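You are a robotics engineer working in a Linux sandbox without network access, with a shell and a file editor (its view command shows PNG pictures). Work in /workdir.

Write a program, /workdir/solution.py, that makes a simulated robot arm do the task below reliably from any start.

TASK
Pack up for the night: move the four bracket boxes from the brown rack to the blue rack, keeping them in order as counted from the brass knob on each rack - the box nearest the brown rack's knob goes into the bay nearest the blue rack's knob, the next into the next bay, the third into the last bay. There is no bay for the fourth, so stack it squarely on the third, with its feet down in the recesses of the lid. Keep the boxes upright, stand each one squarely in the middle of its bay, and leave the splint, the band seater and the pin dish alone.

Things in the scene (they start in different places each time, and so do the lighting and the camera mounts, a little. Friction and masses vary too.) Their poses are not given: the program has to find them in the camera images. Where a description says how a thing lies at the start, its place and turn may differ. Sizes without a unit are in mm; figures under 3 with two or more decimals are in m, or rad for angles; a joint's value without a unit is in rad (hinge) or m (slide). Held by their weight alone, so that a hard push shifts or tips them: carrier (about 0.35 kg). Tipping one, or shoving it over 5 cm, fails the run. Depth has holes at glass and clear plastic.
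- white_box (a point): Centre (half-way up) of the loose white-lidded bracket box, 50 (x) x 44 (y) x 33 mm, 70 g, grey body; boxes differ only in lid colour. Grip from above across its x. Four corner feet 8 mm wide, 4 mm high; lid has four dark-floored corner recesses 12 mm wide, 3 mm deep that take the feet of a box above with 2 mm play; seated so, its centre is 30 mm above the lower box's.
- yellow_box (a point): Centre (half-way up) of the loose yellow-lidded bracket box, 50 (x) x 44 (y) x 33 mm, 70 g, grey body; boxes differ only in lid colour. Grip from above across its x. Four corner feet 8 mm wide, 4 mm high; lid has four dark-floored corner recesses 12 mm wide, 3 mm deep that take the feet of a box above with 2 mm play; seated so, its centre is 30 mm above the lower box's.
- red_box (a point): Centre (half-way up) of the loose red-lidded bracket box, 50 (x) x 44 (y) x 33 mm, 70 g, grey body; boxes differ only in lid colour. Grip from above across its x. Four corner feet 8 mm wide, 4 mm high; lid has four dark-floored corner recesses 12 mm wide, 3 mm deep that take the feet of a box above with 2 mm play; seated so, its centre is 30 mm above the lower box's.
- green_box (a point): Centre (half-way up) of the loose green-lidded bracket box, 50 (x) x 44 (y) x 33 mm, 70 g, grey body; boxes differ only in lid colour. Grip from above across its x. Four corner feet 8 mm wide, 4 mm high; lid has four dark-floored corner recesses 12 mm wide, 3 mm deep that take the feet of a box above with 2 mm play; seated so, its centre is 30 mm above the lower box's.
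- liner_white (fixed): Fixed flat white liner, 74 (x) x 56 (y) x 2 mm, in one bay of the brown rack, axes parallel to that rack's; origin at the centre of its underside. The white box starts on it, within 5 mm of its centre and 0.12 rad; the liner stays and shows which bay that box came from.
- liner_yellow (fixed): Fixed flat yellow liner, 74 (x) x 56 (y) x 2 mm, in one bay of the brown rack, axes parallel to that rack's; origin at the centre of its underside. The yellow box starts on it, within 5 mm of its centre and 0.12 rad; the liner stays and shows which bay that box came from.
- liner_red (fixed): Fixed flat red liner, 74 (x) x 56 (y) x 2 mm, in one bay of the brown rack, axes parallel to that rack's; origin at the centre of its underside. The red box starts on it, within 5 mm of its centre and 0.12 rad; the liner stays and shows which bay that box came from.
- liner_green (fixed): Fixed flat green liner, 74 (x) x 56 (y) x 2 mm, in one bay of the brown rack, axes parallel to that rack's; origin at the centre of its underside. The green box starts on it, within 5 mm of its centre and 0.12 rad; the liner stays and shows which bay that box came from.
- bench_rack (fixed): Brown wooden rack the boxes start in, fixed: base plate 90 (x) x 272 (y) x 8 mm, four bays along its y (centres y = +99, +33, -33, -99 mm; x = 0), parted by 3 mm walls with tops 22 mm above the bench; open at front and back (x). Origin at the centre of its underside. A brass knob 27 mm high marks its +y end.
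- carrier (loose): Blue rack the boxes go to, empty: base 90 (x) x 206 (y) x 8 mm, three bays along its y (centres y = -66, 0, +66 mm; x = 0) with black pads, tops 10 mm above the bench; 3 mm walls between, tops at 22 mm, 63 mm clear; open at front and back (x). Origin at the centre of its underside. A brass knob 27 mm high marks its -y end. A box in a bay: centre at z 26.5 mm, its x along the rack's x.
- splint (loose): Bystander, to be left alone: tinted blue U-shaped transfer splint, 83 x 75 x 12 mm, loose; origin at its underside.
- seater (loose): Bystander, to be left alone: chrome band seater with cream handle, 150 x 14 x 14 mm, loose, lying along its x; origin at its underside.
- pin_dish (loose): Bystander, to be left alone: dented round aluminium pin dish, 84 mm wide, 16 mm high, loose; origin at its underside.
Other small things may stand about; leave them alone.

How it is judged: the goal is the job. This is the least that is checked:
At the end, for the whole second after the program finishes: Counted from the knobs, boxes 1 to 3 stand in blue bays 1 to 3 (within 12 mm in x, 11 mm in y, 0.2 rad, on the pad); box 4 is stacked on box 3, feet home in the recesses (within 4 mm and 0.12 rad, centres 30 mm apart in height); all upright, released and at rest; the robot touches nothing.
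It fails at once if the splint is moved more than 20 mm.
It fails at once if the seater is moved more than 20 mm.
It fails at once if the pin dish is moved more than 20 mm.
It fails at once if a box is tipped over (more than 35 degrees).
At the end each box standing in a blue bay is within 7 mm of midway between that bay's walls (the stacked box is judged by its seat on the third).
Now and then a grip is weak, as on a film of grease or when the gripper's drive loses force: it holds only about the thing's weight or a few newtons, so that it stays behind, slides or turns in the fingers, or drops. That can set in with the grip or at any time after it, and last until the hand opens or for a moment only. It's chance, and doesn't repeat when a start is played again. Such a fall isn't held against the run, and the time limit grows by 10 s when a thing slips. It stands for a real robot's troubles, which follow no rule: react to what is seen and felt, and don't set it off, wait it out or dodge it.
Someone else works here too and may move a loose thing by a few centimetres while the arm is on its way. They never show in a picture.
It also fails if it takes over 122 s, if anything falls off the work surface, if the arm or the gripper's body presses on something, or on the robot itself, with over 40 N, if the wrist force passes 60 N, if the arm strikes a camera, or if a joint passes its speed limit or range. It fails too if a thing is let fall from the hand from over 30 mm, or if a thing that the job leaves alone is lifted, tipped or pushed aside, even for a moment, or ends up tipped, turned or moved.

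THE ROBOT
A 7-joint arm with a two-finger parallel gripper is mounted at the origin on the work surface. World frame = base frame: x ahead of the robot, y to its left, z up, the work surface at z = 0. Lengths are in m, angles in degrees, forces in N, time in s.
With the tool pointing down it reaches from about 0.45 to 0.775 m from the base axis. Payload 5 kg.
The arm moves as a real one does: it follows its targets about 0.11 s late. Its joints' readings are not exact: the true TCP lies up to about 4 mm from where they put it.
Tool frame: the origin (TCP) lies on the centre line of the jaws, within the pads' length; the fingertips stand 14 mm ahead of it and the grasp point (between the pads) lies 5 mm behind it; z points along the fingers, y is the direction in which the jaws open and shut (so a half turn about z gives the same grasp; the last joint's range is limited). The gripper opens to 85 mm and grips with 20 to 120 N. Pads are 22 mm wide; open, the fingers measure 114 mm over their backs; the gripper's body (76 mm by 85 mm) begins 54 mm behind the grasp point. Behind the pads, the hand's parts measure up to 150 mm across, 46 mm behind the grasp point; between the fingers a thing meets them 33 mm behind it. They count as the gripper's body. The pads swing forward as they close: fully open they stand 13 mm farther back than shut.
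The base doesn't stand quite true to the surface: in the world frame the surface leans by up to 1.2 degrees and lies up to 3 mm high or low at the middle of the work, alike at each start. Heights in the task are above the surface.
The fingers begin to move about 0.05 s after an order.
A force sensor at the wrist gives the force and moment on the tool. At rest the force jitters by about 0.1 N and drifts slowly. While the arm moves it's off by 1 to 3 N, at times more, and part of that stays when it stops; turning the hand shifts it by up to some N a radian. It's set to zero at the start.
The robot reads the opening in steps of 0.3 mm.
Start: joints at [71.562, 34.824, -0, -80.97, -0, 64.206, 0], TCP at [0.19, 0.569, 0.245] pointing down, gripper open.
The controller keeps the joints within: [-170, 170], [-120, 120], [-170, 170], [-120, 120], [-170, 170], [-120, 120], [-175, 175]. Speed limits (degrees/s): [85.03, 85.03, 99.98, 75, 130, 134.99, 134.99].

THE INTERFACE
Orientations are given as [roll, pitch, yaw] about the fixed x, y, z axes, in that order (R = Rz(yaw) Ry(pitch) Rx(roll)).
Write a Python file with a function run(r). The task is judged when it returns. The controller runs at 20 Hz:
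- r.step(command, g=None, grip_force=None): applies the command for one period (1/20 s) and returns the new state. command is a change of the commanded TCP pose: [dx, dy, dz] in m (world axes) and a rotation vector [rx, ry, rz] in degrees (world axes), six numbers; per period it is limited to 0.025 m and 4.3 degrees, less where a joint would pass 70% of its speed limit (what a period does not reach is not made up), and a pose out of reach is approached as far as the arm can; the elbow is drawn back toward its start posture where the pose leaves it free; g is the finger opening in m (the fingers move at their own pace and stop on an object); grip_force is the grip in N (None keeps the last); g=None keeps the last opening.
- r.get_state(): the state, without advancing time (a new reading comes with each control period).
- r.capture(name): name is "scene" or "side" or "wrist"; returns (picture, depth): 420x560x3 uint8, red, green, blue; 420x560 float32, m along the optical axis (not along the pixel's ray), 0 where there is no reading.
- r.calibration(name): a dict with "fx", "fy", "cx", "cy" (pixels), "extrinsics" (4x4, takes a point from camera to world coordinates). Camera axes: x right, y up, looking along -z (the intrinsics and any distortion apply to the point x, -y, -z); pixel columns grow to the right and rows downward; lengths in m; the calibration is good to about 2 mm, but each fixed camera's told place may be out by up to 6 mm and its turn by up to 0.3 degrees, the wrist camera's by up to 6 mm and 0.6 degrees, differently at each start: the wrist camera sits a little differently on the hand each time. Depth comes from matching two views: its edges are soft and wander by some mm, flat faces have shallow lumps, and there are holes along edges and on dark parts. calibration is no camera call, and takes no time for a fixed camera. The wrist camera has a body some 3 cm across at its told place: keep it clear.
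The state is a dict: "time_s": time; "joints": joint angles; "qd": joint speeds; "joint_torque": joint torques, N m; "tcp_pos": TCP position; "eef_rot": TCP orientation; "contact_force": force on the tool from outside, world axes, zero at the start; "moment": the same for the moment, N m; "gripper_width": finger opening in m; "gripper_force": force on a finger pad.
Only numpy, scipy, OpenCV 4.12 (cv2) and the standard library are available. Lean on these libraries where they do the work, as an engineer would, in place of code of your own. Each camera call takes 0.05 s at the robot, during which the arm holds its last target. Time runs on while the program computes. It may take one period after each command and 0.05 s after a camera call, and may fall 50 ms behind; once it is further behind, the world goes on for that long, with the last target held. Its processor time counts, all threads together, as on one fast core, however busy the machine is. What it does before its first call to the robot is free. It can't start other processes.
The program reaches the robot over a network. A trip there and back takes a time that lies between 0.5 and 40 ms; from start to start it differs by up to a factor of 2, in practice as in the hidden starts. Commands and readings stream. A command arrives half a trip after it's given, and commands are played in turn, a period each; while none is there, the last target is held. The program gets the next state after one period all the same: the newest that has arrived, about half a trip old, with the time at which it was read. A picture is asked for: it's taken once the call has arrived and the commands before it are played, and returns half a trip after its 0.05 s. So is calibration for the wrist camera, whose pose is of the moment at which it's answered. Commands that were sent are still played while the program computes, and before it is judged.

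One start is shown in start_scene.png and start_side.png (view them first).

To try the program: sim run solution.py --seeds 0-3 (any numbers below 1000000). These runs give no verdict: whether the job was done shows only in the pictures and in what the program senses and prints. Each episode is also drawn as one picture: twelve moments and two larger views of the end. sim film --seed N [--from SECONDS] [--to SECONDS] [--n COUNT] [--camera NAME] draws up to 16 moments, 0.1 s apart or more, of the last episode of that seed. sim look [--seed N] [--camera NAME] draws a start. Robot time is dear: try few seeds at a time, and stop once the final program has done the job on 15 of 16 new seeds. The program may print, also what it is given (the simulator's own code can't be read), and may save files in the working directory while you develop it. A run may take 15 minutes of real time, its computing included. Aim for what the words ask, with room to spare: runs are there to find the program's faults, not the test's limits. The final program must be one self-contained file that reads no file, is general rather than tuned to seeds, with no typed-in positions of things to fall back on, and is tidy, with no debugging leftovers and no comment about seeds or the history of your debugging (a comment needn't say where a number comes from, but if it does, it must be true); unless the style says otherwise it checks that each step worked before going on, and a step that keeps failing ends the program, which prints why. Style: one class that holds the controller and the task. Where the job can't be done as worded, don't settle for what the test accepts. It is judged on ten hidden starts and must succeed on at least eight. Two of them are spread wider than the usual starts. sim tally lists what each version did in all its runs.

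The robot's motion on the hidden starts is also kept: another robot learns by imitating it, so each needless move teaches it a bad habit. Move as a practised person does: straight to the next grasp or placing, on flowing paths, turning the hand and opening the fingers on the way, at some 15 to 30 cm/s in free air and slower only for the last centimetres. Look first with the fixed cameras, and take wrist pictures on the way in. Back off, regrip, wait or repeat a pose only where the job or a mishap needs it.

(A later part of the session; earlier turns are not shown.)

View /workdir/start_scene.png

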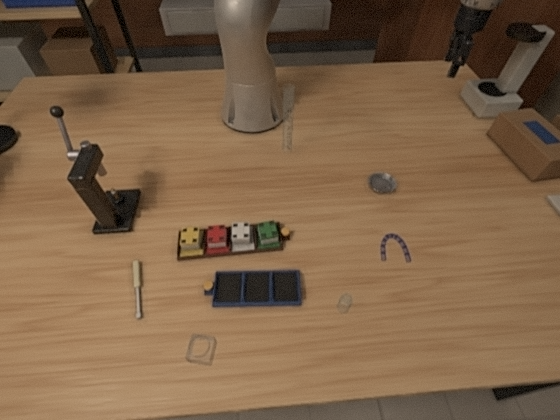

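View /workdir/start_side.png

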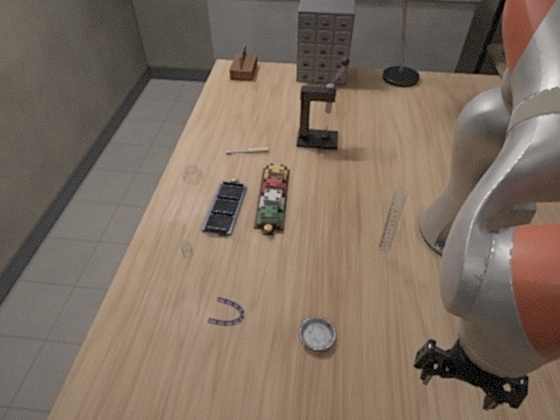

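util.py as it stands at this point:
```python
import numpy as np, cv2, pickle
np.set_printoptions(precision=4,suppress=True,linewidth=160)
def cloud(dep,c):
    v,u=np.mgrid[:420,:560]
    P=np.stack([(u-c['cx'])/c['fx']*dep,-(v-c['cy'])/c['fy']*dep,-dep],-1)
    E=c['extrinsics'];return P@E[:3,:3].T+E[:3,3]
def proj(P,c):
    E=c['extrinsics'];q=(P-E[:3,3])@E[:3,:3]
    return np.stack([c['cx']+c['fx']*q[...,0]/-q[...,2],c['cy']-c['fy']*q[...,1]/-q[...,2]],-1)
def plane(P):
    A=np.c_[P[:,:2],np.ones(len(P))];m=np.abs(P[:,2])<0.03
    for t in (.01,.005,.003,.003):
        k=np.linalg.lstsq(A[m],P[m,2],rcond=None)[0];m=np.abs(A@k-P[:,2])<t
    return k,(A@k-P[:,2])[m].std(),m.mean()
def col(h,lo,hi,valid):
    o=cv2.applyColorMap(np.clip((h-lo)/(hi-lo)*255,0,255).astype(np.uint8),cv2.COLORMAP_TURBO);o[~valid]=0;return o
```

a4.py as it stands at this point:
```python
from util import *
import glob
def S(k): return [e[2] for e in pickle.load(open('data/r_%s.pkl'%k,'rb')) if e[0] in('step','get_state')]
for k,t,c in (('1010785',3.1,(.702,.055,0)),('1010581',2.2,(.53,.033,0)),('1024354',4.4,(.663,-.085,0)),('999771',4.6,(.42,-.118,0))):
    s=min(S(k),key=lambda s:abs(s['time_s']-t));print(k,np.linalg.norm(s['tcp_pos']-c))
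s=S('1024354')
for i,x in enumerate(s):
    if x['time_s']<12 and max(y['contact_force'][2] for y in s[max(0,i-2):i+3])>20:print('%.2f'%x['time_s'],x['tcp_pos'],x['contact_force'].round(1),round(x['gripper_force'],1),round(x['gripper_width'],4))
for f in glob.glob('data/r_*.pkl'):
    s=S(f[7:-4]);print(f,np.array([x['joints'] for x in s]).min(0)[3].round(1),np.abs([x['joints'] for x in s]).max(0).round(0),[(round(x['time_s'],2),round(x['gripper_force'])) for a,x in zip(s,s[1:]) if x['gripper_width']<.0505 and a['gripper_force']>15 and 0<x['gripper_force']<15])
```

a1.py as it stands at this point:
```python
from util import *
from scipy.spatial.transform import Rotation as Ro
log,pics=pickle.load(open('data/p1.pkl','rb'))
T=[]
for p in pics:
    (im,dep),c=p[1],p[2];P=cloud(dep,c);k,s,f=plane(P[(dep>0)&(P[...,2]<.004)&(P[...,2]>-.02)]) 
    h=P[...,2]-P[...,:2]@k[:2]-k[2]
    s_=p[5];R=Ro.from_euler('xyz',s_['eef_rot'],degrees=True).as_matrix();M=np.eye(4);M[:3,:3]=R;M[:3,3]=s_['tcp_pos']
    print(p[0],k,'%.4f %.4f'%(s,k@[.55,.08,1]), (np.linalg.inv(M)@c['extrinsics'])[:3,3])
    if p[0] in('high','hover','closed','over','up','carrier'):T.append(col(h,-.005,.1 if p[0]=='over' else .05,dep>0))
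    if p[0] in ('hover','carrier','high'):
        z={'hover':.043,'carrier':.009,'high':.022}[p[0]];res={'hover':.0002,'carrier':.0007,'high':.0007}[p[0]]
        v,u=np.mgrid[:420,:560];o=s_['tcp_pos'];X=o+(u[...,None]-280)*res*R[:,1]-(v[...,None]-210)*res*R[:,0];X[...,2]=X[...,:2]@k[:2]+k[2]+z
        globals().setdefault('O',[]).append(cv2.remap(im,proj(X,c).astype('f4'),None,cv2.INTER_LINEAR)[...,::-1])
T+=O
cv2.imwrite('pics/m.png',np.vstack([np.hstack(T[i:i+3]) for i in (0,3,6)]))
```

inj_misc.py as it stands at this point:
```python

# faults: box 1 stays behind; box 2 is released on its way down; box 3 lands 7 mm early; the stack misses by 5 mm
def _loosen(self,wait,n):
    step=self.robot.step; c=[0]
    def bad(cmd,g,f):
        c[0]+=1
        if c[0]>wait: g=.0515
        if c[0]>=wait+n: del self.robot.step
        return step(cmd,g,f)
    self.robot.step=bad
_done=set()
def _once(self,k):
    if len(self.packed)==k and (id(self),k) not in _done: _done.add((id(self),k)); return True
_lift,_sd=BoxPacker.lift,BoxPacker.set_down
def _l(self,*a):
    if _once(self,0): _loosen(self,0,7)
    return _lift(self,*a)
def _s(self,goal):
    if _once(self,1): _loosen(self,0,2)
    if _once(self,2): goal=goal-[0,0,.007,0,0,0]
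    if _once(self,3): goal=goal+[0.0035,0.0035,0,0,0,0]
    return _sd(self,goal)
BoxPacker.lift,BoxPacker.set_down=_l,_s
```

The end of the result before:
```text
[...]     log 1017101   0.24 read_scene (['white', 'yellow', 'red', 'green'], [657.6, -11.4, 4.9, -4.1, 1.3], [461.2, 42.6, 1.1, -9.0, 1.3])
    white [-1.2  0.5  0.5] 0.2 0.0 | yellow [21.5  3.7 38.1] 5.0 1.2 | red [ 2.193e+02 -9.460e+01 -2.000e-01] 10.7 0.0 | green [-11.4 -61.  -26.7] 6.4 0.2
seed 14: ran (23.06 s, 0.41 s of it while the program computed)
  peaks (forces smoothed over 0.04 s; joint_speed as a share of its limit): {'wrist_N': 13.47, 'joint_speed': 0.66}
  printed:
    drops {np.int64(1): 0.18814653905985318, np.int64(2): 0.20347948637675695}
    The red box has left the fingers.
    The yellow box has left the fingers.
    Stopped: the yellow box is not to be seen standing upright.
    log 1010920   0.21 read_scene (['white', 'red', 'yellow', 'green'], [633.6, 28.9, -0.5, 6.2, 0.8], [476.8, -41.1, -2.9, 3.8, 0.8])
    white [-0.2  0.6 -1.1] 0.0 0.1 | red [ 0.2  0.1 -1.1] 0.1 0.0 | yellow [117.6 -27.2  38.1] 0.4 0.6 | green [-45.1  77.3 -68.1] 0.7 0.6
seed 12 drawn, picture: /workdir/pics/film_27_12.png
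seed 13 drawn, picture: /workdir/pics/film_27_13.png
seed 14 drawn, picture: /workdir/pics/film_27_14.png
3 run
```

```bash
cd /workdir; cat > last.py <<'E'
from util import *
import sys
rows=[]
for k in sys.argv[1:]:
    ev=pickle.load(open('data/r_%s.pkl'%k,'rb'));I=[e[2][0][...,::-1] for e in ev if e[0]=='capture' and e[1][0]=='wrist'];rows.append(np.hstack(I[-3:]))
cv2.imwrite('pics/m.png',np.vstack(rows))
E
python3 last.py 999771 1017101 1010920; sed -n 4,20p data/r_997835.txt | cut -c1-120;sed -n 4,20p data/r_1017101.txt | cut -c1-120
```

View /workdir/pics/m.png

```text
  2.82 find_box ('white', [603.2, 157.4, 43.4, -1.5, 0.5], [-19.8, 22.6, 53.6, 85.0, 179.8])
  2.82 choose_grip ([0.0, 0.0, -12.0], 0.074)
  3.37 lower (True, [603.1, 157.4, 35.6])
  3.62 close_hand (True, [603.3, 157.4, 31.4])
  3.98 find_box ('white', [602.8, 157.6, 64.6, -1.6, 0.6], [0.3, -0.1, -12.0, 90.0, 179.9])
  3.98 lift (False, [603.3, 157.4, 61.2])
  4.25 find_box ('white', [603.2, 157.7, 91.6, -1.6, 0.6], [0.2, -0.1, -12.0, 90.1, 180.0])
  4.30 lower (True, [603.4, 157.4, 82.3])
  4.60 lower (True, [603.3, 157.1, 60.5])
  7.20 set_down (None, [603.4, 157.1, 29.9])
  7.27 find_box ('white', [603.2, 157.4, 43.6, -1.5, 0.6], [0.3, -0.1, -13.7, 90.1, 179.9])
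  7.37 place (True, [603.4, 157.2, 29.4])
  7.78 find_box ('white', [602.8, 157.3, 43.5, -1.6, 0.6], [0.1, -0.6, 16.5, 90.1, 179.9])
  7.78 choose_grip ([0.0, 0.0, -12.0], 0.074)
  8.43 lower (True, [602.9, 157.2, 36.2])
  8.68 close_hand (True, [603.0, 157.3, 31.5])
  9.05 find_box ('white', [602.6, 157.4, 64.7, -1.7, 0.6], [0.2, -0.1, -11.9, 90.1, 180.0])
  3.23 find_box ('white', [666.3, 83.2, 44.0, -9.3, 1.2], [-20.3, 18.8, 54.3, 94.6, 179.9])
  3.23 choose_grip ([0.0, 0.0, -12.0], 0.074)
  3.78 lower (True, [666.4, 83.2, 38.2])
  4.08 close_hand (True, [666.6, 83.2, 32.1])
  4.47 find_box ('white', [666.2, 83.9, 67.1, 170.6, 1.2], [0.6, -0.1, -12.5, -89.9, 179.9])
  4.47 lift (np.True_, [666.6, 83.2, 63.1])
  5.59 find_box ('white', [479.4, -8.1, 92.6, -9.2, 1.2], [0.6, -0.0, -12.5, 90.2, 180.0])
  5.59 refine_rack None
  5.67 refine_rack [445.9, 12.5, -2.0, -8.7, 1.2]
  6.33 lower (True, [436.0, -53.4, 42.8])
  7.42 set_down (None, [436.2, -53.3, 27.9])
  7.50 find_box ('white', [436.0, -52.7, 40.5, -8.7, 1.1], [0.7, -0.0, -12.6, 90.2, 180.0])
  7.50 refine_rack [445.9, 11.4, -1.6, -8.6, 1.1]
  7.50 is_seated (np.True_, 'white [-0.2  1.1 -0.4] 0.1 0.0')
  7.65 place (True, [436.1, -53.4, 28.1])
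  9.03 find_box ('yellow', [663.1, 19.0, 44.3, -3.5, 1.2], [7.4, 25.7, 49.5, 88.8, 179.8])
  9.03 choose_grip ([0.0, 0.0, -12.0], 0.074)
```

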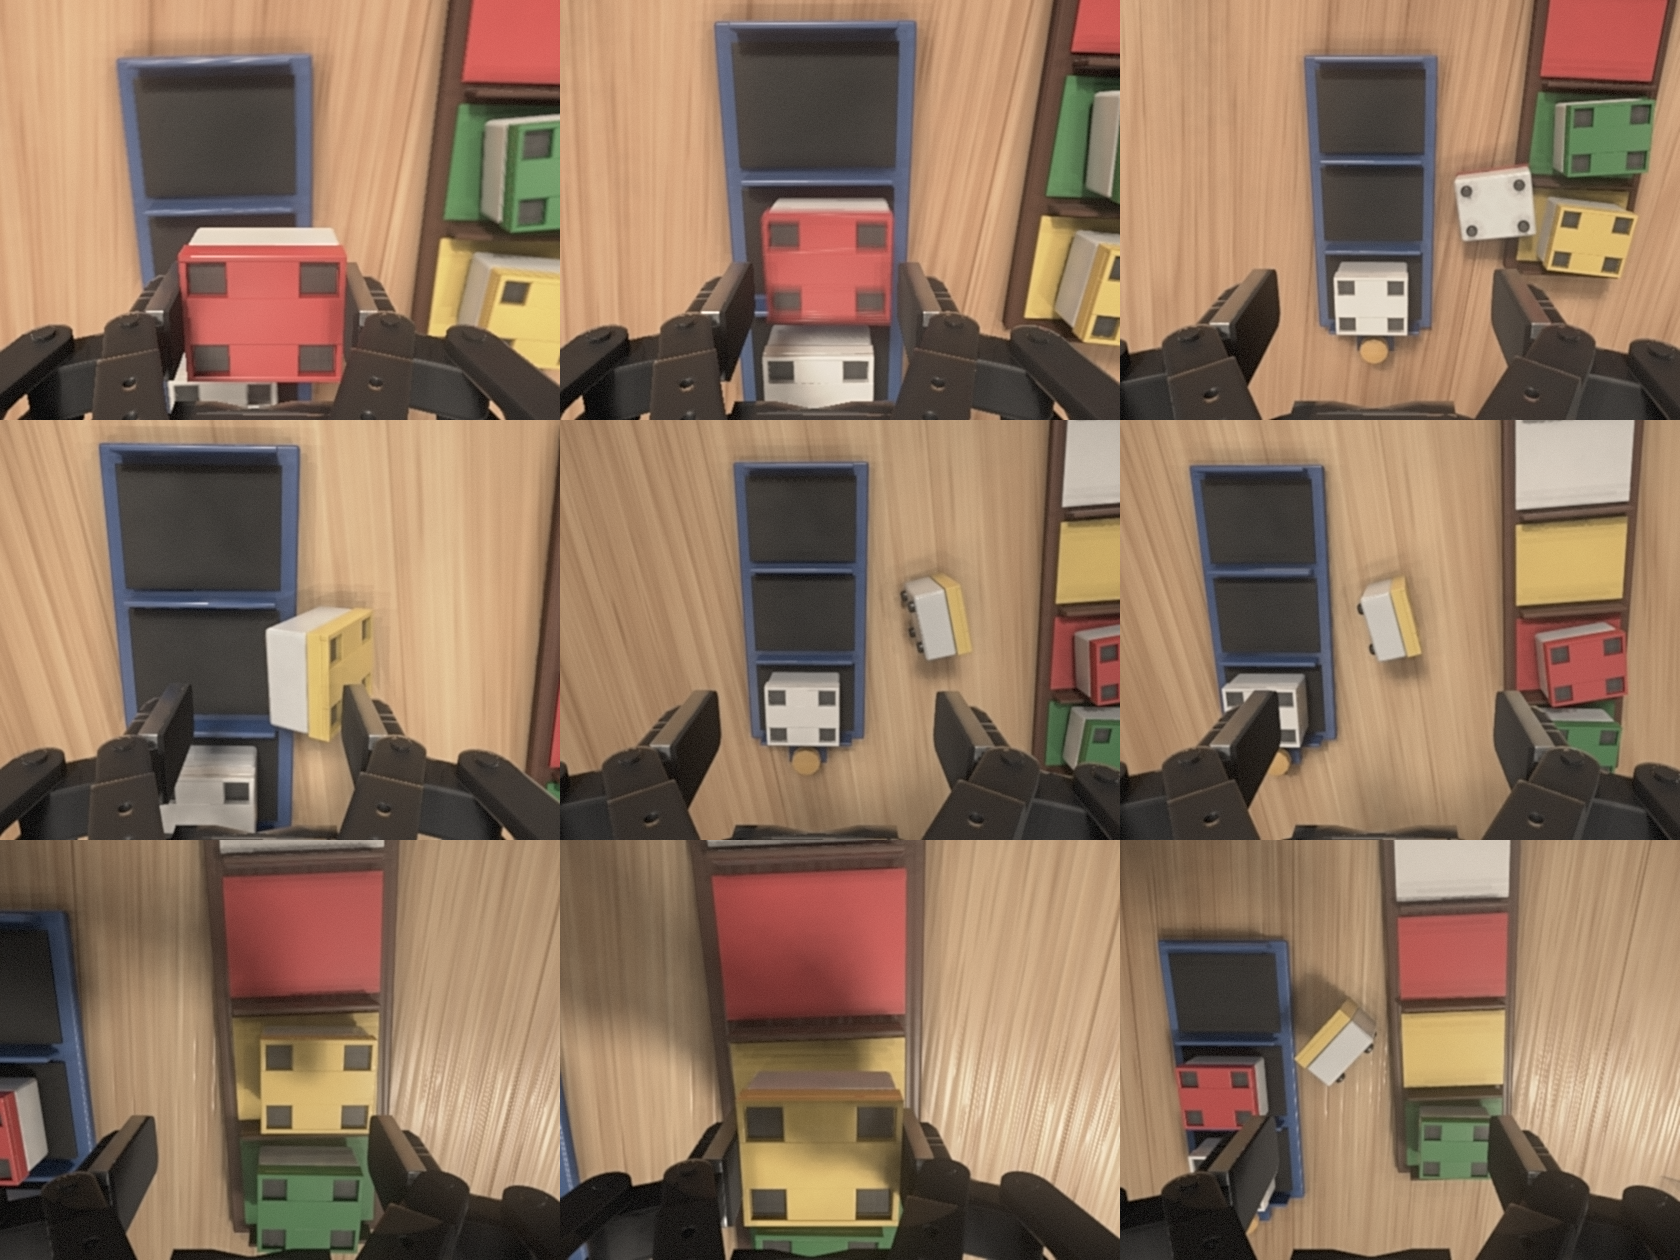

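```bash
cd /workdir; sed -i 's/_loosen(self,0,2)/_loosen(self,8,3)/' inj_misc.py; cat solution.py inj_misc.py devtail.py > fault_misc.py; sim run fault_misc.py --seeds 9; python3 plot.py 999771; grep -v "find_box\|refine" data/r_999771.txt | cut -c1-100 | tail -42; sed -n '1,/- the job/p' solution.py
```

View /workdir/pics/m.png

```text
seed 9: ran (20.36 s, 0.69 s of it while the program computed)
  peaks (forces smoothed over 0.04 s; joint_speed as a share of its limit): {'wrist_N': 39.6, 'joint_speed': 0.54}; upsets: ['carrier was moved 22 mm at 6.3 s']
  printed:
    The white box slips in the fingers.
    The white box has left the fingers.
    Stopped: the green box will not go into its place.
    log 999771   0.24 read_scene (['white', 'red', 'green', 'yellow'], [539.3, -27.3, -2.0, 5.2, 1.2], [419.9, -118.2, -5.1, 7.4, 1.2])
    white [-0.3  0.1  0.1] 0.1 0.0 | red [ 0.2  0.9 -0.5] 0.2 0.0 | green [ 1.51e+02 -2.02e+01 -1.00e-01] 4.1 0.0 | yellow [  8.8  60.9 -31.4] 5.5 0.3
seed 9 drawn, picture: /workdir/pics/film_28_9.png
1 run
  0.24 read_scene (['white', 'red', 'green', 'yellow'], [539.3, -27.3, -2.0, 5.2, 1.2], [419.9, -118
  2.95 choose_grip ([0.0, 0.0, -12.0], 0.074)
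  3.55 lower (True, [535.8, 64.4, 36.0])
  3.85 close_hand (True, [535.9, 64.3, 30.0])
  4.22 lift (False, [535.9, 64.3, 59.8])
  4.42 place (False, [536.0, 64.3, 76.4])
  4.70 choose_grip ([0.0, 0.0, -12.0], 0.074)
  5.20 lower (True, [535.8, 64.8, 37.4])
  5.50 close_hand (True, [535.9, 64.8, 30.4])
  5.88 lift (np.True_, [535.9, 64.8, 60.1])
  7.78 lower (True, [410.9, -199.2, 42.7])
  8.83 set_down (None, [411.0, -199.3, 27.6])
  8.91 is_seated (np.True_, 'white [ 0.1 -1.3 -0.2] 0.2 0.0')
  9.06 place (True, [411.0, -199.3, 27.8])
 10.38 choose_grip ([0.0, 0.0, -12.0], 0.074)
 10.93 lower (True, [536.9, 2.1, 36.8])
 11.23 close_hand (True, [537.0, 2.1, 30.1])
 11.61 lift (np.True_, [537.0, 2.1, 59.8])
 12.98 lower (True, [402.8, -132.2, 42.5])
 13.23 set_down (None, [402.9, -132.2, 35.2])
 13.31 is_seated (np.True_, 'red [ 0.2  1.  -0.5] 0.2 0.0')
 13.46 place (True, [403.0, -132.2, 35.6])
 14.48 choose_grip ([0.0, 0.0, -12.0], 0.074)
 15.03 lower (True, [545.7, -64.4, 36.5])
 15.33 close_hand (True, [545.9, -64.5, 30.0])
 15.71 lift (np.True_, [545.9, -64.4, 59.7])
"""Pack the four bracket boxes from the brown rack into the blue rack.

The fixed cameras find the racks and the order of the boxes. Wrist pictures,
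taken on the way in, give each grasp and each seat. A held box and its seat are
measured in the same picture, so that most calibration errors cancel.

Units are m, rad, s and N. Frames are 4x4 matrices. A box's frame lies in the
middle of its lid's top and a rack's in the middle of its underside, both z up.
"""
from collections import deque
from itertools import combinations, permutations, product
from types import SimpleNamespace

import cv2
import numpy as np
from scipy.interpolate import CubicSpline
from scipy.ndimage import map_coordinates
from scipy.optimize import linear_sum_assignment
from scipy.spatial.transform import Rotation


class BoxPacker:
    # The things
    LID_HALF = np.array([0.025, 0.022])
    BOX_HEIGHT = 0.033
    RECESSES = np.array(list(product((-0.017, 0.017), (-0.014, 0.014))))
    RECESS_WIDTH = 0.012
    RECESS_DEPTH = 0.003
    FOOT_EDGE = 0.021               # a foot's outer edge, from the box's middle
    STACK_PITCH = BOX_HEIGHT - RECESS_DEPTH
    LID_IN_BAY = 0.010 + BOX_HEIGHT
    RACK_HALF_WIDTH = 0.045
    # Bays are listed from the knob on; `tops` is the band of heights that holds
    # a rack's landmarks: the lids in the brown one, the walls of the blue one.
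    BROWN = SimpleNamespace(name="brown", half_length=0.136, knob=0.149,
                            bays=(0.099, 0.033, -0.033, -0.099), tops=(0.034, 0.052))
    BLUE = SimpleNamespace(name="blue", half_length=0.103, knob=-0.116,
                           bays=(-0.066, 0.0, 0.066), tops=(0.015, 0.030))
    # A lid's red and its blue, each over its green; pale shades, as glare makes them.
    COLOURS = {"white": (1.05, 0.93), "yellow": (1.12, 0.74),
               "red": (1.33, 0.93), "green": (0.88, 0.80)}

    # The arm
    PERIOD = 0.05
    SPEED = 0.28
    SINK_SPEED = 0.15
    CREEP_SPEED, TOUCH_SPEED = 0.011, 0.005
    CREEP_GAP = 0.009
    ACCELERATION = 0.8
    LEVER = 0.25                    # a turn of 1 rad counts as this much travel
    ARM_SPAN = 0.82                 # shoulder to wrist, elbow straight
    ELBOW_SPEED = np.radians(47)
    HAND_LENGTH = 0.286             # wrist to TCP
    REACH = (0.417, 0.79)           # of the wrist, from the base axis
    MOST_LEAN = 0.2
    WRIST_RANGE = np.radians(160)
    BUMP_FORCE = 8.0
    TOUCH_FORCE = 3.5

    # The hand
    OPEN, SHUT = 0.074, 0.040
    GRIP_FORCE = 20.0
    GRIP_DEPTH = 0.012              # TCP below the lid
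    PAD_HALF_WIDTH = 0.011
    FINGER_THICKNESS = 0.015
    FINGERTIP = 0.011               # ahead of the TCP when shut on a box

    # Lids are measured on a square map of cells this wide, this many to each side.
    LID_CELL, LID_MAP_HALF = 0.0004, 115

    # The job
    HOVER = 0.057                   # the empty hand above a grasp
    CARRY_GAP = 0.018               # a carried box's feet above the lids
    SURVEY_HEIGHT = 0.175
    TRIES = 5

    def __init__(self, robot):
        cv2.setNumThreads(1)
        self.rng = np.random.default_rng(0)
        self.robot = robot
        self.history = deque(maxlen=5)
        self.note(robot.get_state())
        self.pose = self.measured_pose(self.state)
        self.velocity = np.zeros(6)
        self.opening = None
        self.cameras = {name: self.camera_model(name) for name in ("scene", "side", "wrist")}
        self.mount = np.linalg.inv(self.to_frame(self.pose)) @ self.cameras["wrist"].frame
        self.bench = np.zeros(3)    # the surface is z = bench . (x, y, 1)
        self.brown = self.blue = None
        self.order = []             # lid colours, from the brown rack's knob on
        self.boxes = {}             # colour: where the box was last known to be
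        self.packed = set()

    # ---------------------------------------------------------------- geometry

    @staticmethod
    def frame(x=0.0, y=0.0, z=0.0, yaw=0.0):
        c, s = np.cos(yaw), np.sin(yaw)
        return np.array([[c, -s, 0, x], [s, c, 0, y], [0, 0, 1, z], [0, 0, 0, 1.0]])

    @staticmethod
    def leaning(frame, normal):
        """The frame with its z axis tilted onto `normal`."""
        y = np.cross(normal, frame[:3, 0])
        y /= np.linalg.norm(y)
        result = frame.copy()
        result[:3, :3] = np.column_stack([np.cross(y, normal), y, normal])
        return result

    @staticmethod
    def local(frame, points):
        return np.einsum("...i,ij->...j", points - frame[:3, 3], frame[:3, :3])

    @staticmethod
    def distance(frame, other):
        return np.linalg.norm(frame[:3, 3] - other[:3, 3])

    @staticmethod
    def yaw_of(frame):
        return np.arctan2(frame[1, 0], frame[0, 0])

    @staticmethod
    def to_frame(pose):
        """Tool frame of a pose: x, y, z, roll, pitch, yaw; no roll or pitch is straight down."""
        frame = np.eye(4)
        frame[:3, :3] = Rotation.from_euler("xyz", pose[3:] + [np.pi, 0, 0]).as_matrix()
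        frame[:3, 3] = pose[:3]
        return frame

    @staticmethod
    def to_pose(frame):
        """Pose of a tool frame, with the yaw unwrapped as the last joint reaches it."""
        roll, pitch, yaw = Rotation.from_matrix(frame[:3, :3] * [1, -1, -1]).as_euler("xyz")
        bearing = np.arctan2(frame[1, 3], frame[0, 3])
        yaw = bearing + (yaw - bearing + np.pi) % (2 * np.pi) - np.pi
        return np.array([*frame[:3, 3], roll, pitch, yaw])

    def measured_pose(self, state):
        frame = self.frame(*state["tcp_pos"])
        frame[:3, :3] = Rotation.from_euler("xyz", state["eef_rot"], degrees=True).as_matrix()
        return self.to_pose(frame)

    def offset(self, box, reference):
        """Shift, turn and tilt of a box from a reference; a half turn makes no difference."""
        relative = np.linalg.inv(reference) @ box
        turn = abs((self.yaw_of(relative) + np.pi / 2) % np.pi - np.pi / 2)
        return relative[:3, 3], turn, np.arccos(min(relative[2, 2], 1.0))

    def hand_pose(self, box, grip):
        """Of the two poses that hold `box` with `grip`, the one that takes less turning."""
        def effort(pose):
            beyond = abs(pose[5] - np.arctan2(pose[1], pose[0])) > self.WRIST_RANGE
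            return beyond, abs(pose[5] - self.pose[5])
        return min((self.within_reach(self.to_pose(box @ self.frame(yaw=turn) @ grip))
                    for turn in (0, np.pi)), key=effort)

    def overreach(self, pose):
        """The horizontal shift that would bring the wrist back within its reach."""
        wrist = pose[:2] - self.HAND_LENGTH * self.to_frame(pose)[:2, 2]
        radius = np.hypot(*wrist)
        return wrist * (np.clip(radius, *self.REACH) / radius - 1)

    def within_reach(self, pose):
        """The pose, with the hand leaning as little as the elbow's range calls for."""
        x, y = self.overreach(pose) / self.HAND_LENGTH
        if np.hypot(x, y) > self.MOST_LEAN:
            raise RuntimeError("the next pose is out of reach")
        frame = self.to_frame(pose)
        frame[:3, :3] = Rotation.from_rotvec([-y, x, 0]).as_matrix() @ frame[:3, :3]
        return self.to_pose(frame)

    def grip_frame(self, depth, along=0.0):
        """The tool in a box's frame, jaws across the box's x."""
        return self.to_frame(np.array([0, along, -depth, 0, 0, np.pi / 2]))

    def bench_z(self, position):
        return self.bench @ [position[0], position[1], 1.0]

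    def up(self):
        normal = np.array([-self.bench[0], -self.bench[1], 1.0])
        return normal / np.linalg.norm(normal)

    def on_bench(self, frame, height=0.0):
        """The frame laid level at a height above the surface."""
        result = self.leaning(frame, self.up())
        result[2, 3] = self.bench_z(frame[:3, 3]) + height
        return result

    # ------------------------------------------------------------------ motion

    def note(self, state):
        self.state = state
        if not self.history or state["time_s"] > self.history[-1]["time_s"]:
            self.history.append(state)

    def command(self, pose):
        """Send the arm to a nearby pose within one period."""
        turn = self.to_frame(pose)[:3, :3] @ self.to_frame(self.pose)[:3, :3].T
        step = [*(pose - self.pose)[:3], *Rotation.from_matrix(turn).as_rotvec(degrees=True)]
        self.pose = pose
        self.note(self.robot.step(step, self.opening, self.GRIP_FORCE))

    def ramp(self, velocity, error, top_speed):
        """Next velocity of a move that ends at rest where `error` is used up."""
        distance = np.linalg.norm(error)
        gain = self.ACCELERATION * self.PERIOD
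        braking = np.sqrt(gain ** 2 / 4 + 2 * self.ACCELERATION * distance) - gain / 2
        speed = min(top_speed, braking, distance / self.PERIOD)
        change = error * speed / max(distance, 1e-9) - velocity
        limit = gain if change @ velocity >= 0 else 1.5 * gain
        return velocity + change * min(1.0, limit / max(np.linalg.norm(change), 1e-9))

    def steps_to(self, goal, slack=0.0):
        """Move toward a pose, yielding each period, until it is within `slack`.

        The velocity carries over to the next move, so slack rounds the corner.
        """
        across = np.array([1, 1, 0, self.LEVER, self.LEVER, self.LEVER])
        upward = np.array([0, 0, 1, 0, 0, 0])
        goal = np.r_[goal[:2] + self.overreach(goal), goal[2:]]
        while np.linalg.norm((goal - self.pose) * (across + upward)) > max(slack, 5e-5):
            error = goal - self.pose
            way = np.linalg.norm(error * across)
            radius = min(np.hypot(*self.pose[:2]), self.REACH[1])
            radial_share = abs(error[:2] @ self.pose[:2]) / radius / max(way, 1e-9)
            radial_speed = self.ELBOW_SPEED / 2 * np.sqrt(self.ARM_SPAN ** 2 - radius ** 2)
            speed = min(self.SPEED, radial_speed / max(radial_share, 1e-9))
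            climb = self.SPEED
            if error[2] < 0:
                climb = min(self.SINK_SPEED, -error[2] * speed / max(way, 1e-9))
            self.velocity = (self.ramp(self.velocity * (1 - upward), error * across, speed)
                             + self.ramp(self.velocity * upward, error * upward, climb))
            pose = self.pose + self.velocity / (across + upward) * self.PERIOD
            pose[:2] += self.overreach(pose)
            self.command(pose)
            yield
        if not slack:
            self.velocity[:] = 0

    def move(self, goal, slack=0.0):
        for _ in self.steps_to(goal, slack):
            pass

    def carry(self, goal, slack=0.0):
        """Move with a box; False as soon as the box has left the fingers."""
        return all(self.holding() for _ in self.steps_to(goal, slack)) and self.holding()

    def raised(self, height):
        return self.pose + [0, 0, height, 0, 0, 0]

    def lift_force(self):
        return np.median([state["contact_force"][2] for state in self.history])

    def pull_up(self, back):
        """Take back the travel that the lagging arm has yet to make, and `back` more."""
        self.velocity[:] = 0
        height = self.state["tcp_pos"][2] + back
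        while self.pose[2] < height - 1e-6:
            self.command(self.raised(min(height - self.pose[2], 0.02)))

    def lower(self, goal, until=lambda: False):
        """Go down to a pose, or until told to stop; False if something is in the way."""
        free = self.lift_force()
        for _ in self.steps_to(goal):
            if self.state["contact_force"][2] - free > self.BUMP_FORCE:
                self.pull_up(0.004)
                return False
            if until():
                break
        return True

    def set_down(self, goal):
        """Lower the held box to a pose, creeping at the end until it bears on something.

        The arm is stiff, and a box that has slid in the fingers lands early. Once the
        grip falters, the creep therefore covers all that the box could have slid.
        """
        if not self.lower(goal + [0, 0, self.CREEP_GAP, 0, 0, 0], lambda: not self.grip_is_firm()):
            return
        if self.feels_box() and not self.grip_is_firm():
            gap = min(self.pose[2] - goal[2], self.GRIP_DEPTH + self.FINGERTIP)
            if not self.lower(goal + [0, 0, gap, 0, 0, 0], lambda: not self.feels_box()):
                return
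        if not self.feels_box():
            self.pull_up(0.004)
            return
        # In a weak grip the box gives way without any force to feel, hence the floor.
        free, floor = self.lift_force(), goal[2] - 0.002
        while self.pose[2] > floor and self.holding():
            speed = self.CREEP_SPEED if self.pose[2] > goal[2] + 0.0015 else self.TOUCH_SPEED
            self.command(self.raised(-speed * self.PERIOD))
            if self.state["contact_force"][2] - free > self.TOUCH_FORCE:
                self.pull_up(0.0)
                return

    def settle(self):
        """Brake, and let the lagging arm come to rest."""
        speed = np.linalg.norm(self.velocity)
< truncated lines 335-460 >
... = sum(block(wall, 0.037, 0.002) for wall in (-0.099, -0.033, 0.033, 0.099))
            landmarks = 3 * walls + 2 * block(rack.knob, 0.01, 0.01)
        return np.dstack([footprint, landmarks]).astype(np.float32)

    def match_rack(self, view, rack, guess, shift, turns, cell):
        """Best place for a rack within `shift` of a guess, or None if it fits badly."""
        template = self.rack_template(rack, cell)
        margin = int(shift / cell) + 1
        size = (template.shape[1] + 2 * margin, template.shape[0] + 2 * margin)
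        half = int(np.hypot(*size) / 2) + 1
        side = 2 * half + 1

        # A map from above: +1 raised, -1 bare surface, 0 unseen; and the landmarks.
        stride = 3 if view.eye[2, 3] < 0.5 else 1
        height = view.height[::stride, ::stride]
        use = view.valid[::stride, ::stride] & (height > -0.01) & (height < rack.tops[1])
        points, height = view.points[::stride, ::stride][use], height[use]
        raised, landmark = height > 0.0045, height > rack.tops[0]
        if rack is self.BLUE:
            x, y, _ = np.abs(self.local(self.brown, points)).T
            raised &= (x > self.RACK_HALF_WIDTH) | (y > self.BROWN.half_length)
            landmark &= raised & (view.saturation[::stride, ::stride][use] > 60)
        cells = np.rint(self.local(guess, points)[:, :2] / cell).astype(int) + half
        on_map = ((cells >= 0) & (cells < side)).all(axis=1)
        index = cells[on_map, 1] * side + cells[on_map, 0]
        count = np.maximum(np.bincount(index, minlength=side * side), 1)
        plan = np.dstack([(np.bincount(index, layer[on_map], side * side) / count).reshape(side, side)
                          for layer in (2.0 * raised - 1, landmark)]).astype(np.float32)

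        def match(turn):
            warp = cv2.getRotationMatrix2D((half, half), np.degrees(turn), 1)
            warp[:, 2] += np.array(size) // 2 - half
            turned = cv2.warpAffine(plan, warp, size)
            scores = cv2.matchTemplate(turned, template, cv2.TM_CCORR)
            column, row = np.add(cv2.minMaxLoc(scores[1:-1, 1:-1])[3], 1)
            dx, top_x = self.summit(scores[row], column)
            dy, top_y = self.summit(scores[:, column], row)
            window = turned[row:row + template.shape[0], column:column + template.shape[1]]
            return top_x + top_y - scores[row, column], (dx - margin, dy - margin), window

        scores = np.array([match(turn)[0] for turn in turns])
        best = self.summit(scores, np.argmax(scores[1:-1]) + 1)[0]
        turn = np.interp(best, np.arange(len(turns)), turns)
        _, (x, y), window = match(turn)
        overlap, landmarks = cv2.split(window * template * cell ** 2)
        agreeing, contrary = overlap[overlap > 0].sum(), -overlap[overlap < 0].sum()
        if agreeing < 0.001 or contrary > 0.12 * agreeing or landmarks.sum() < 0.012 * agreeing:
            return None
        return self.on_bench(guess @ self.frame(yaw=turn) @ self.frame(x * cell, y * cell))

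    @staticmethod
    def summit(values, index):
        """Place and value of the top of a parabola through a peak and its neighbours."""
        before, peak, after = values[index - 1:index + 2]
        shift = np.clip((after - before) / max(2 * (2 * peak - before - after), 1e-9), -1, 1)
        return index + shift, peak + shift * (after - before) / 4

    def refine_rack(self, view, rack, guess):
        """A close fit of a rack, or None if it does not lie near the guess."""
        found = self.match_rack(view, rack, guess, 0.02, np.radians(np.arange(-8, 9, 2)), 0.002)
        if found is None:
            return None
        shift, turn, _ = self.offset(found, guess)
        return found if np.abs(shift[:2]).max() < 0.017 and turn < np.radians(7) else None

    def turn_to_knob(self, view, rack, frame):
        """The rack's frame the right way round, or None if no end clearly has the knob."""
        x, y, _ = self.local(frame, view.points[view.valid & (np.abs(view.height - 0.026) < 0.006)]).T
        here, opposite = (np.sum(np.hypot(x, y - end) < 0.011) for end in (rack.knob, -rack.knob))
        if max(here, opposite) < 2 * min(here, opposite) + 8:
            return None
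        return frame if here > opposite else frame @ self.frame(yaw=np.pi)

    def search_rack(self, rack, views):
        """Find a rack anywhere in reach, in the first of the views that shows it."""
        ahead = self.on_bench(self.frame(np.mean(self.REACH)))
        for view in views:
            found = self.match_rack(view, rack, ahead, 0.36,
                                    np.radians(np.arange(-190, 191, 10)), 0.006)
            if found is not None:
                found = self.refine_rack(view, rack, found)
            if found is not None:
                found = self.turn_to_knob(view, rack, found)
            if found is not None:
                return found
        raise RuntimeError(f"the {rack.name} rack is not to be seen")

    def track_blue(self, view):
        """Update the blue rack from a wrist view; False if that view does not show it.

        A close-up cannot tell one bay from the next, so a rack that has been
        moved far is first found with the fixed cameras.
        """
        found = self.refine_rack(view, self.BLUE, self.blue)
        for name in ("scene", "side"):
            if found is None:
                rough = self.match_rack(self.look(name), self.BLUE, self.blue, 0.08,
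                                        np.radians(np.arange(-36, 37, 6)), 0.004)
                if rough is not None:
                    for colour in self.packed:
                        self.boxes[colour] = rough @ np.linalg.inv(self.blue) @ self.boxes[colour]
                    self.blue = rough
                    found = self.refine_rack(view, self.BLUE, rough)
        if found is not None:
            self.blue = found
        return found is not None

    # ------------------------------------------------------------ seeing boxes

    def colour_misfit(self, pixels):
        """How unlike each lid colour the pixels are."""
        red, green, blue = np.median(pixels, axis=0) + 1.0
        ratios = np.array([red, blue]) / green / list(self.COLOURS.values())
        return np.linalg.norm(np.log(ratios), axis=1)

    def lid_patches(self, view, colour, expected, least_pixels):
        """Point sets that may be a box's lid, largest first.

        They face up, stand higher than the racks' knobs and have a lid's size. They lie
        where the lid is expected, or have its colour and are not another box's lid.
        """
        rise = cv2.magnitude(*(cv2.Sobel(view.height, -1, *order, ksize=5, scale=1 / 128)
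                               for order in ((1, 0), (0, 1))))
        mask = (rise < view.pixel_size) & (view.height > 0.029) & (view.height < 0.16)
        mask = cv2.morphologyEx(mask.astype(np.uint8), cv2.MORPH_OPEN, np.ones((3, 3), np.uint8))
        _, labels, stats, _ = cv2.connectedComponentsWithStats(mask, connectivity=4)
        places = np.array([expected] + [box[:3, 3] for other, box in self.boxes.items()
                                        if other != colour])
        for label in 1 + np.argsort(-stats[1:, cv2.CC_STAT_AREA]):
            left, top, width, height, area = stats[label]
            if area < least_pixels:
                return
            window = np.s_[top:top + height, left:left + width]
            patch, stride = labels[window] == label, area // 1500 + 1
            points = view.points[window][patch][::stride].astype(float)
            if not 0.025 < np.ptp(points, axis=0).max() < 0.12:
                continue
            misfit = self.colour_misfit(view.picture[window][patch][::stride])
            here, *elsewhere = np.linalg.norm(places - points.mean(axis=0), axis=1) < 0.02
            if here or (list(self.COLOURS)[misfit.argmin()] == colour and not any(elsewhere)):
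                yield points

    def fit_lid_plane(self, points):
        """A frame on the largest flat face among the points."""
        a, b, c = points[self.rng.choice(len(points), size=(3, 40), replace=False)]
        normals = np.cross(b - a, c - a)
        near = np.abs(np.einsum("ij,kj->ik", points, normals) - (a * normals).sum(axis=1)) \
            < 0.0008 * np.linalg.norm(normals, axis=1)
        face = points[near[:, near.sum(axis=0).argmax()]]
        for _ in range(2):
            centre = face.mean(axis=0)
            normal = np.linalg.eigh(np.cov(face.T))[1][:, 0]
            face = points[np.abs((points - centre) @ normal) < 0.0008]
        normal *= np.sign(normal[2])
        # A slope that the lumps in the depth can account for is taken as level.
        if np.ptp(face @ (normal - self.up())) < 0.0018:
            normal = self.up()
        return self.leaning(self.frame(*centre), normal)

    def rectify(self, view, plane):
        """A lid's plane seen square on: the tone, and the height above the plane."""
        cell, half = self.LID_CELL, self.LID_MAP_HALF
        grid = np.array([[cell, 0, -half * cell], [0, cell, -half * cell], [0, 0, 0], [0, 0, 1]])

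        def square_on(image, interpolation, outside=0):
            return cv2.warpPerspective(image, view.projection @ plane @ grid, (2 * half + 1,) * 2,
                                       flags=interpolation | cv2.WARP_INVERSE_MAP, borderValue=outside)

        # Brightness plus colourfulness: high on every lid, low on the dark grey floors.
        red, green, blue = cv2.split(square_on(view.picture, cv2.INTER_LINEAR).astype(np.float32))
        tone = 2 * cv2.max(red, cv2.max(green, blue)) - cv2.min(red, cv2.min(green, blue))
        # What lies outside the picture counts as covered, a hole in the depth as on the plane.
        points = square_on(view.points, cv2.INTER_NEAREST, tuple(view.eye[:3, 3]))
        level = cv2.transform(points, np.linalg.inv(plane)[2:3])
        level[square_on((~view.valid).astype(np.uint8), cv2.INTER_NEAREST) > 0] = 0
        return tone, level

    def square_to_edges(self, view, plane):
        """A lid's plane, turned so that its axes run along the edges on the lid."""
        tone, level = self.rectify(view, plane)
        down, right = np.gradient(cv2.GaussianBlur(tone, (0, 0), 2))
        edges = (right + 1j * down)[np.abs(level) < 0.005]
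        return plane @ self.frame(yaw=np.angle(np.sum(edges ** 4 / (np.abs(edges) ** 2 + 1e-6))) / 4)

    def find_recesses(self, tone, level, eye):
        """Centres, in a lid's plane, of the recesses that are in full view."""
        cell, half = self.LID_CELL, self.LID_MAP_HALF
        radius = round(self.RECESS_WIDTH / 2 / cell)
        template = np.pad(np.zeros((2 * radius - 1,) * 2, np.float32), 4, constant_values=1)
        scores = np.pad(cv2.matchTemplate(tone, template, cv2.TM_CCOEFF_NORMED), radius + 3)
        scores[cv2.blur(np.float32(np.abs(level) > 0.005), (2 * radius + 3,) * 2) > 0.08] = 0
        centres, border = [], radius + 10
        for _ in range(4):
            _, score, _, peak = cv2.minMaxLoc(scores[border:-border, border:-border])
            if score < 0.5:
                break
            column, row = peak[0] + border, peak[1] + border
            cv2.circle(scores, (column, row), 3 * radius, 0, -1)
            profiles = (tone[row - 8:row + 9].mean(axis=0), tone[:, column - 8:column + 9].mean(axis=1))
            centre = []
            # The rim on the camera's side hides its own wall, so it has no parallax.
            for profile, middle, camera in zip(profiles, (column, row), eye):
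                toward = 1 if camera > (middle - half) * cell else -1
                slope = toward * np.gradient(profile)
                first = middle + toward * radius - 5
                rim = self.summit(slope, first + np.argmax(slope[first:first + 11]))[0]
                centre.append((rim - toward * radius - half) * cell)
            centres.append(centre)
        return np.array(centres)

    def fit_recesses(self, seen, level):
        """Frame, in a lid's plane, that explains two or more recesses and the depth.

        Points of the plane are complex numbers here.
        """
        seen, model = seen @ [1, 1j], self.RECESSES @ [1, 1j]
        probes = np.array(list(product(np.linspace(-0.85, 0.85, 7), repeat=2))) * self.LID_HALF @ [1, 1j]
        best, best_merit = None, 0
        for (a, b), (m, n) in product(combinations(seen, 2), permutations(model, 2)):
            if abs(abs(b - a) - abs(n - m)) > 0.002:
                continue
            turn = np.exp(1j * np.angle((b - a) / (n - m)))
            centre = (a + b - turn * (m + n)) / 2
            if abs(centre) > self.LID_HALF[0]:
                continue            # these are a neighbour's recesses
            cells = (centre + turn * probes) / self.LID_CELL + self.LID_MAP_HALF * (1 + 1j)
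            heights = map_coordinates(level, [cells.imag, cells.real], order=0, mode="nearest")
            on_lid, through_lid = np.mean(np.abs(heights) < 0.005), np.mean(heights < -0.005)
            pairs = np.nonzero(np.abs(seen[:, None] - centre - turn * model) < 0.0025)
            if on_lid > 0.45 and through_lid < 0.1 and len(pairs[0]) + on_lid > best_merit:
                best, best_merit = (seen[pairs[0]], model[pairs[1]]), len(pairs[0]) + on_lid
        if best is None:
            return None
        seen, model = best
        yaw = np.angle(np.vdot(model - model.mean(), seen - seen.mean()))
        centre = seen.mean() - np.exp(1j * yaw) * model.mean()
        return self.frame(centre.real, centre.imag, yaw=yaw)

    def find_box(self, view, colour, in_hand=False):
        """Frame of a box in a wrist view, or None."""
        expected = view.tool @ self.frame(z=-self.GRIP_DEPTH / 2) if in_hand else self.boxes[colour]
        for points in self.lid_patches(view, colour, expected[:3, 3], 500):
            plane = self.fit_lid_plane(points)
            if plane[2, 2] < 0.75:
                continue
            plane = self.square_to_edges(view, plane)
            tone, level = self.rectify(view, plane)
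            seen = self.find_recesses(tone, level, self.local(plane, view.eye[:3, 3]))
            lid = self.fit_recesses(seen, level) if len(seen) > 1 else None
            if lid is not None:
                return plane @ lid
        return None

    def search_box(self, colour):
        """Rough frame of a stray box from the fixed cameras, or None."""
        last = self.boxes[colour]
        for name in ("scene", "side"):
            spots = [points.mean(axis=0)
                     for points in self.lid_patches(self.look(name), colour, last[:3, 3], 40)]
            spots.sort(key=lambda spot: np.linalg.norm(spot - last[:3, 3]))
            if spots and np.linalg.norm(spots[0] - last[:3, 3]) < 0.25:
                return self.on_bench(self.frame(*spots[0], self.yaw_of(last)), self.LID_IN_BAY)
        return None

    # ----------------------------------------------------------------- the job
```

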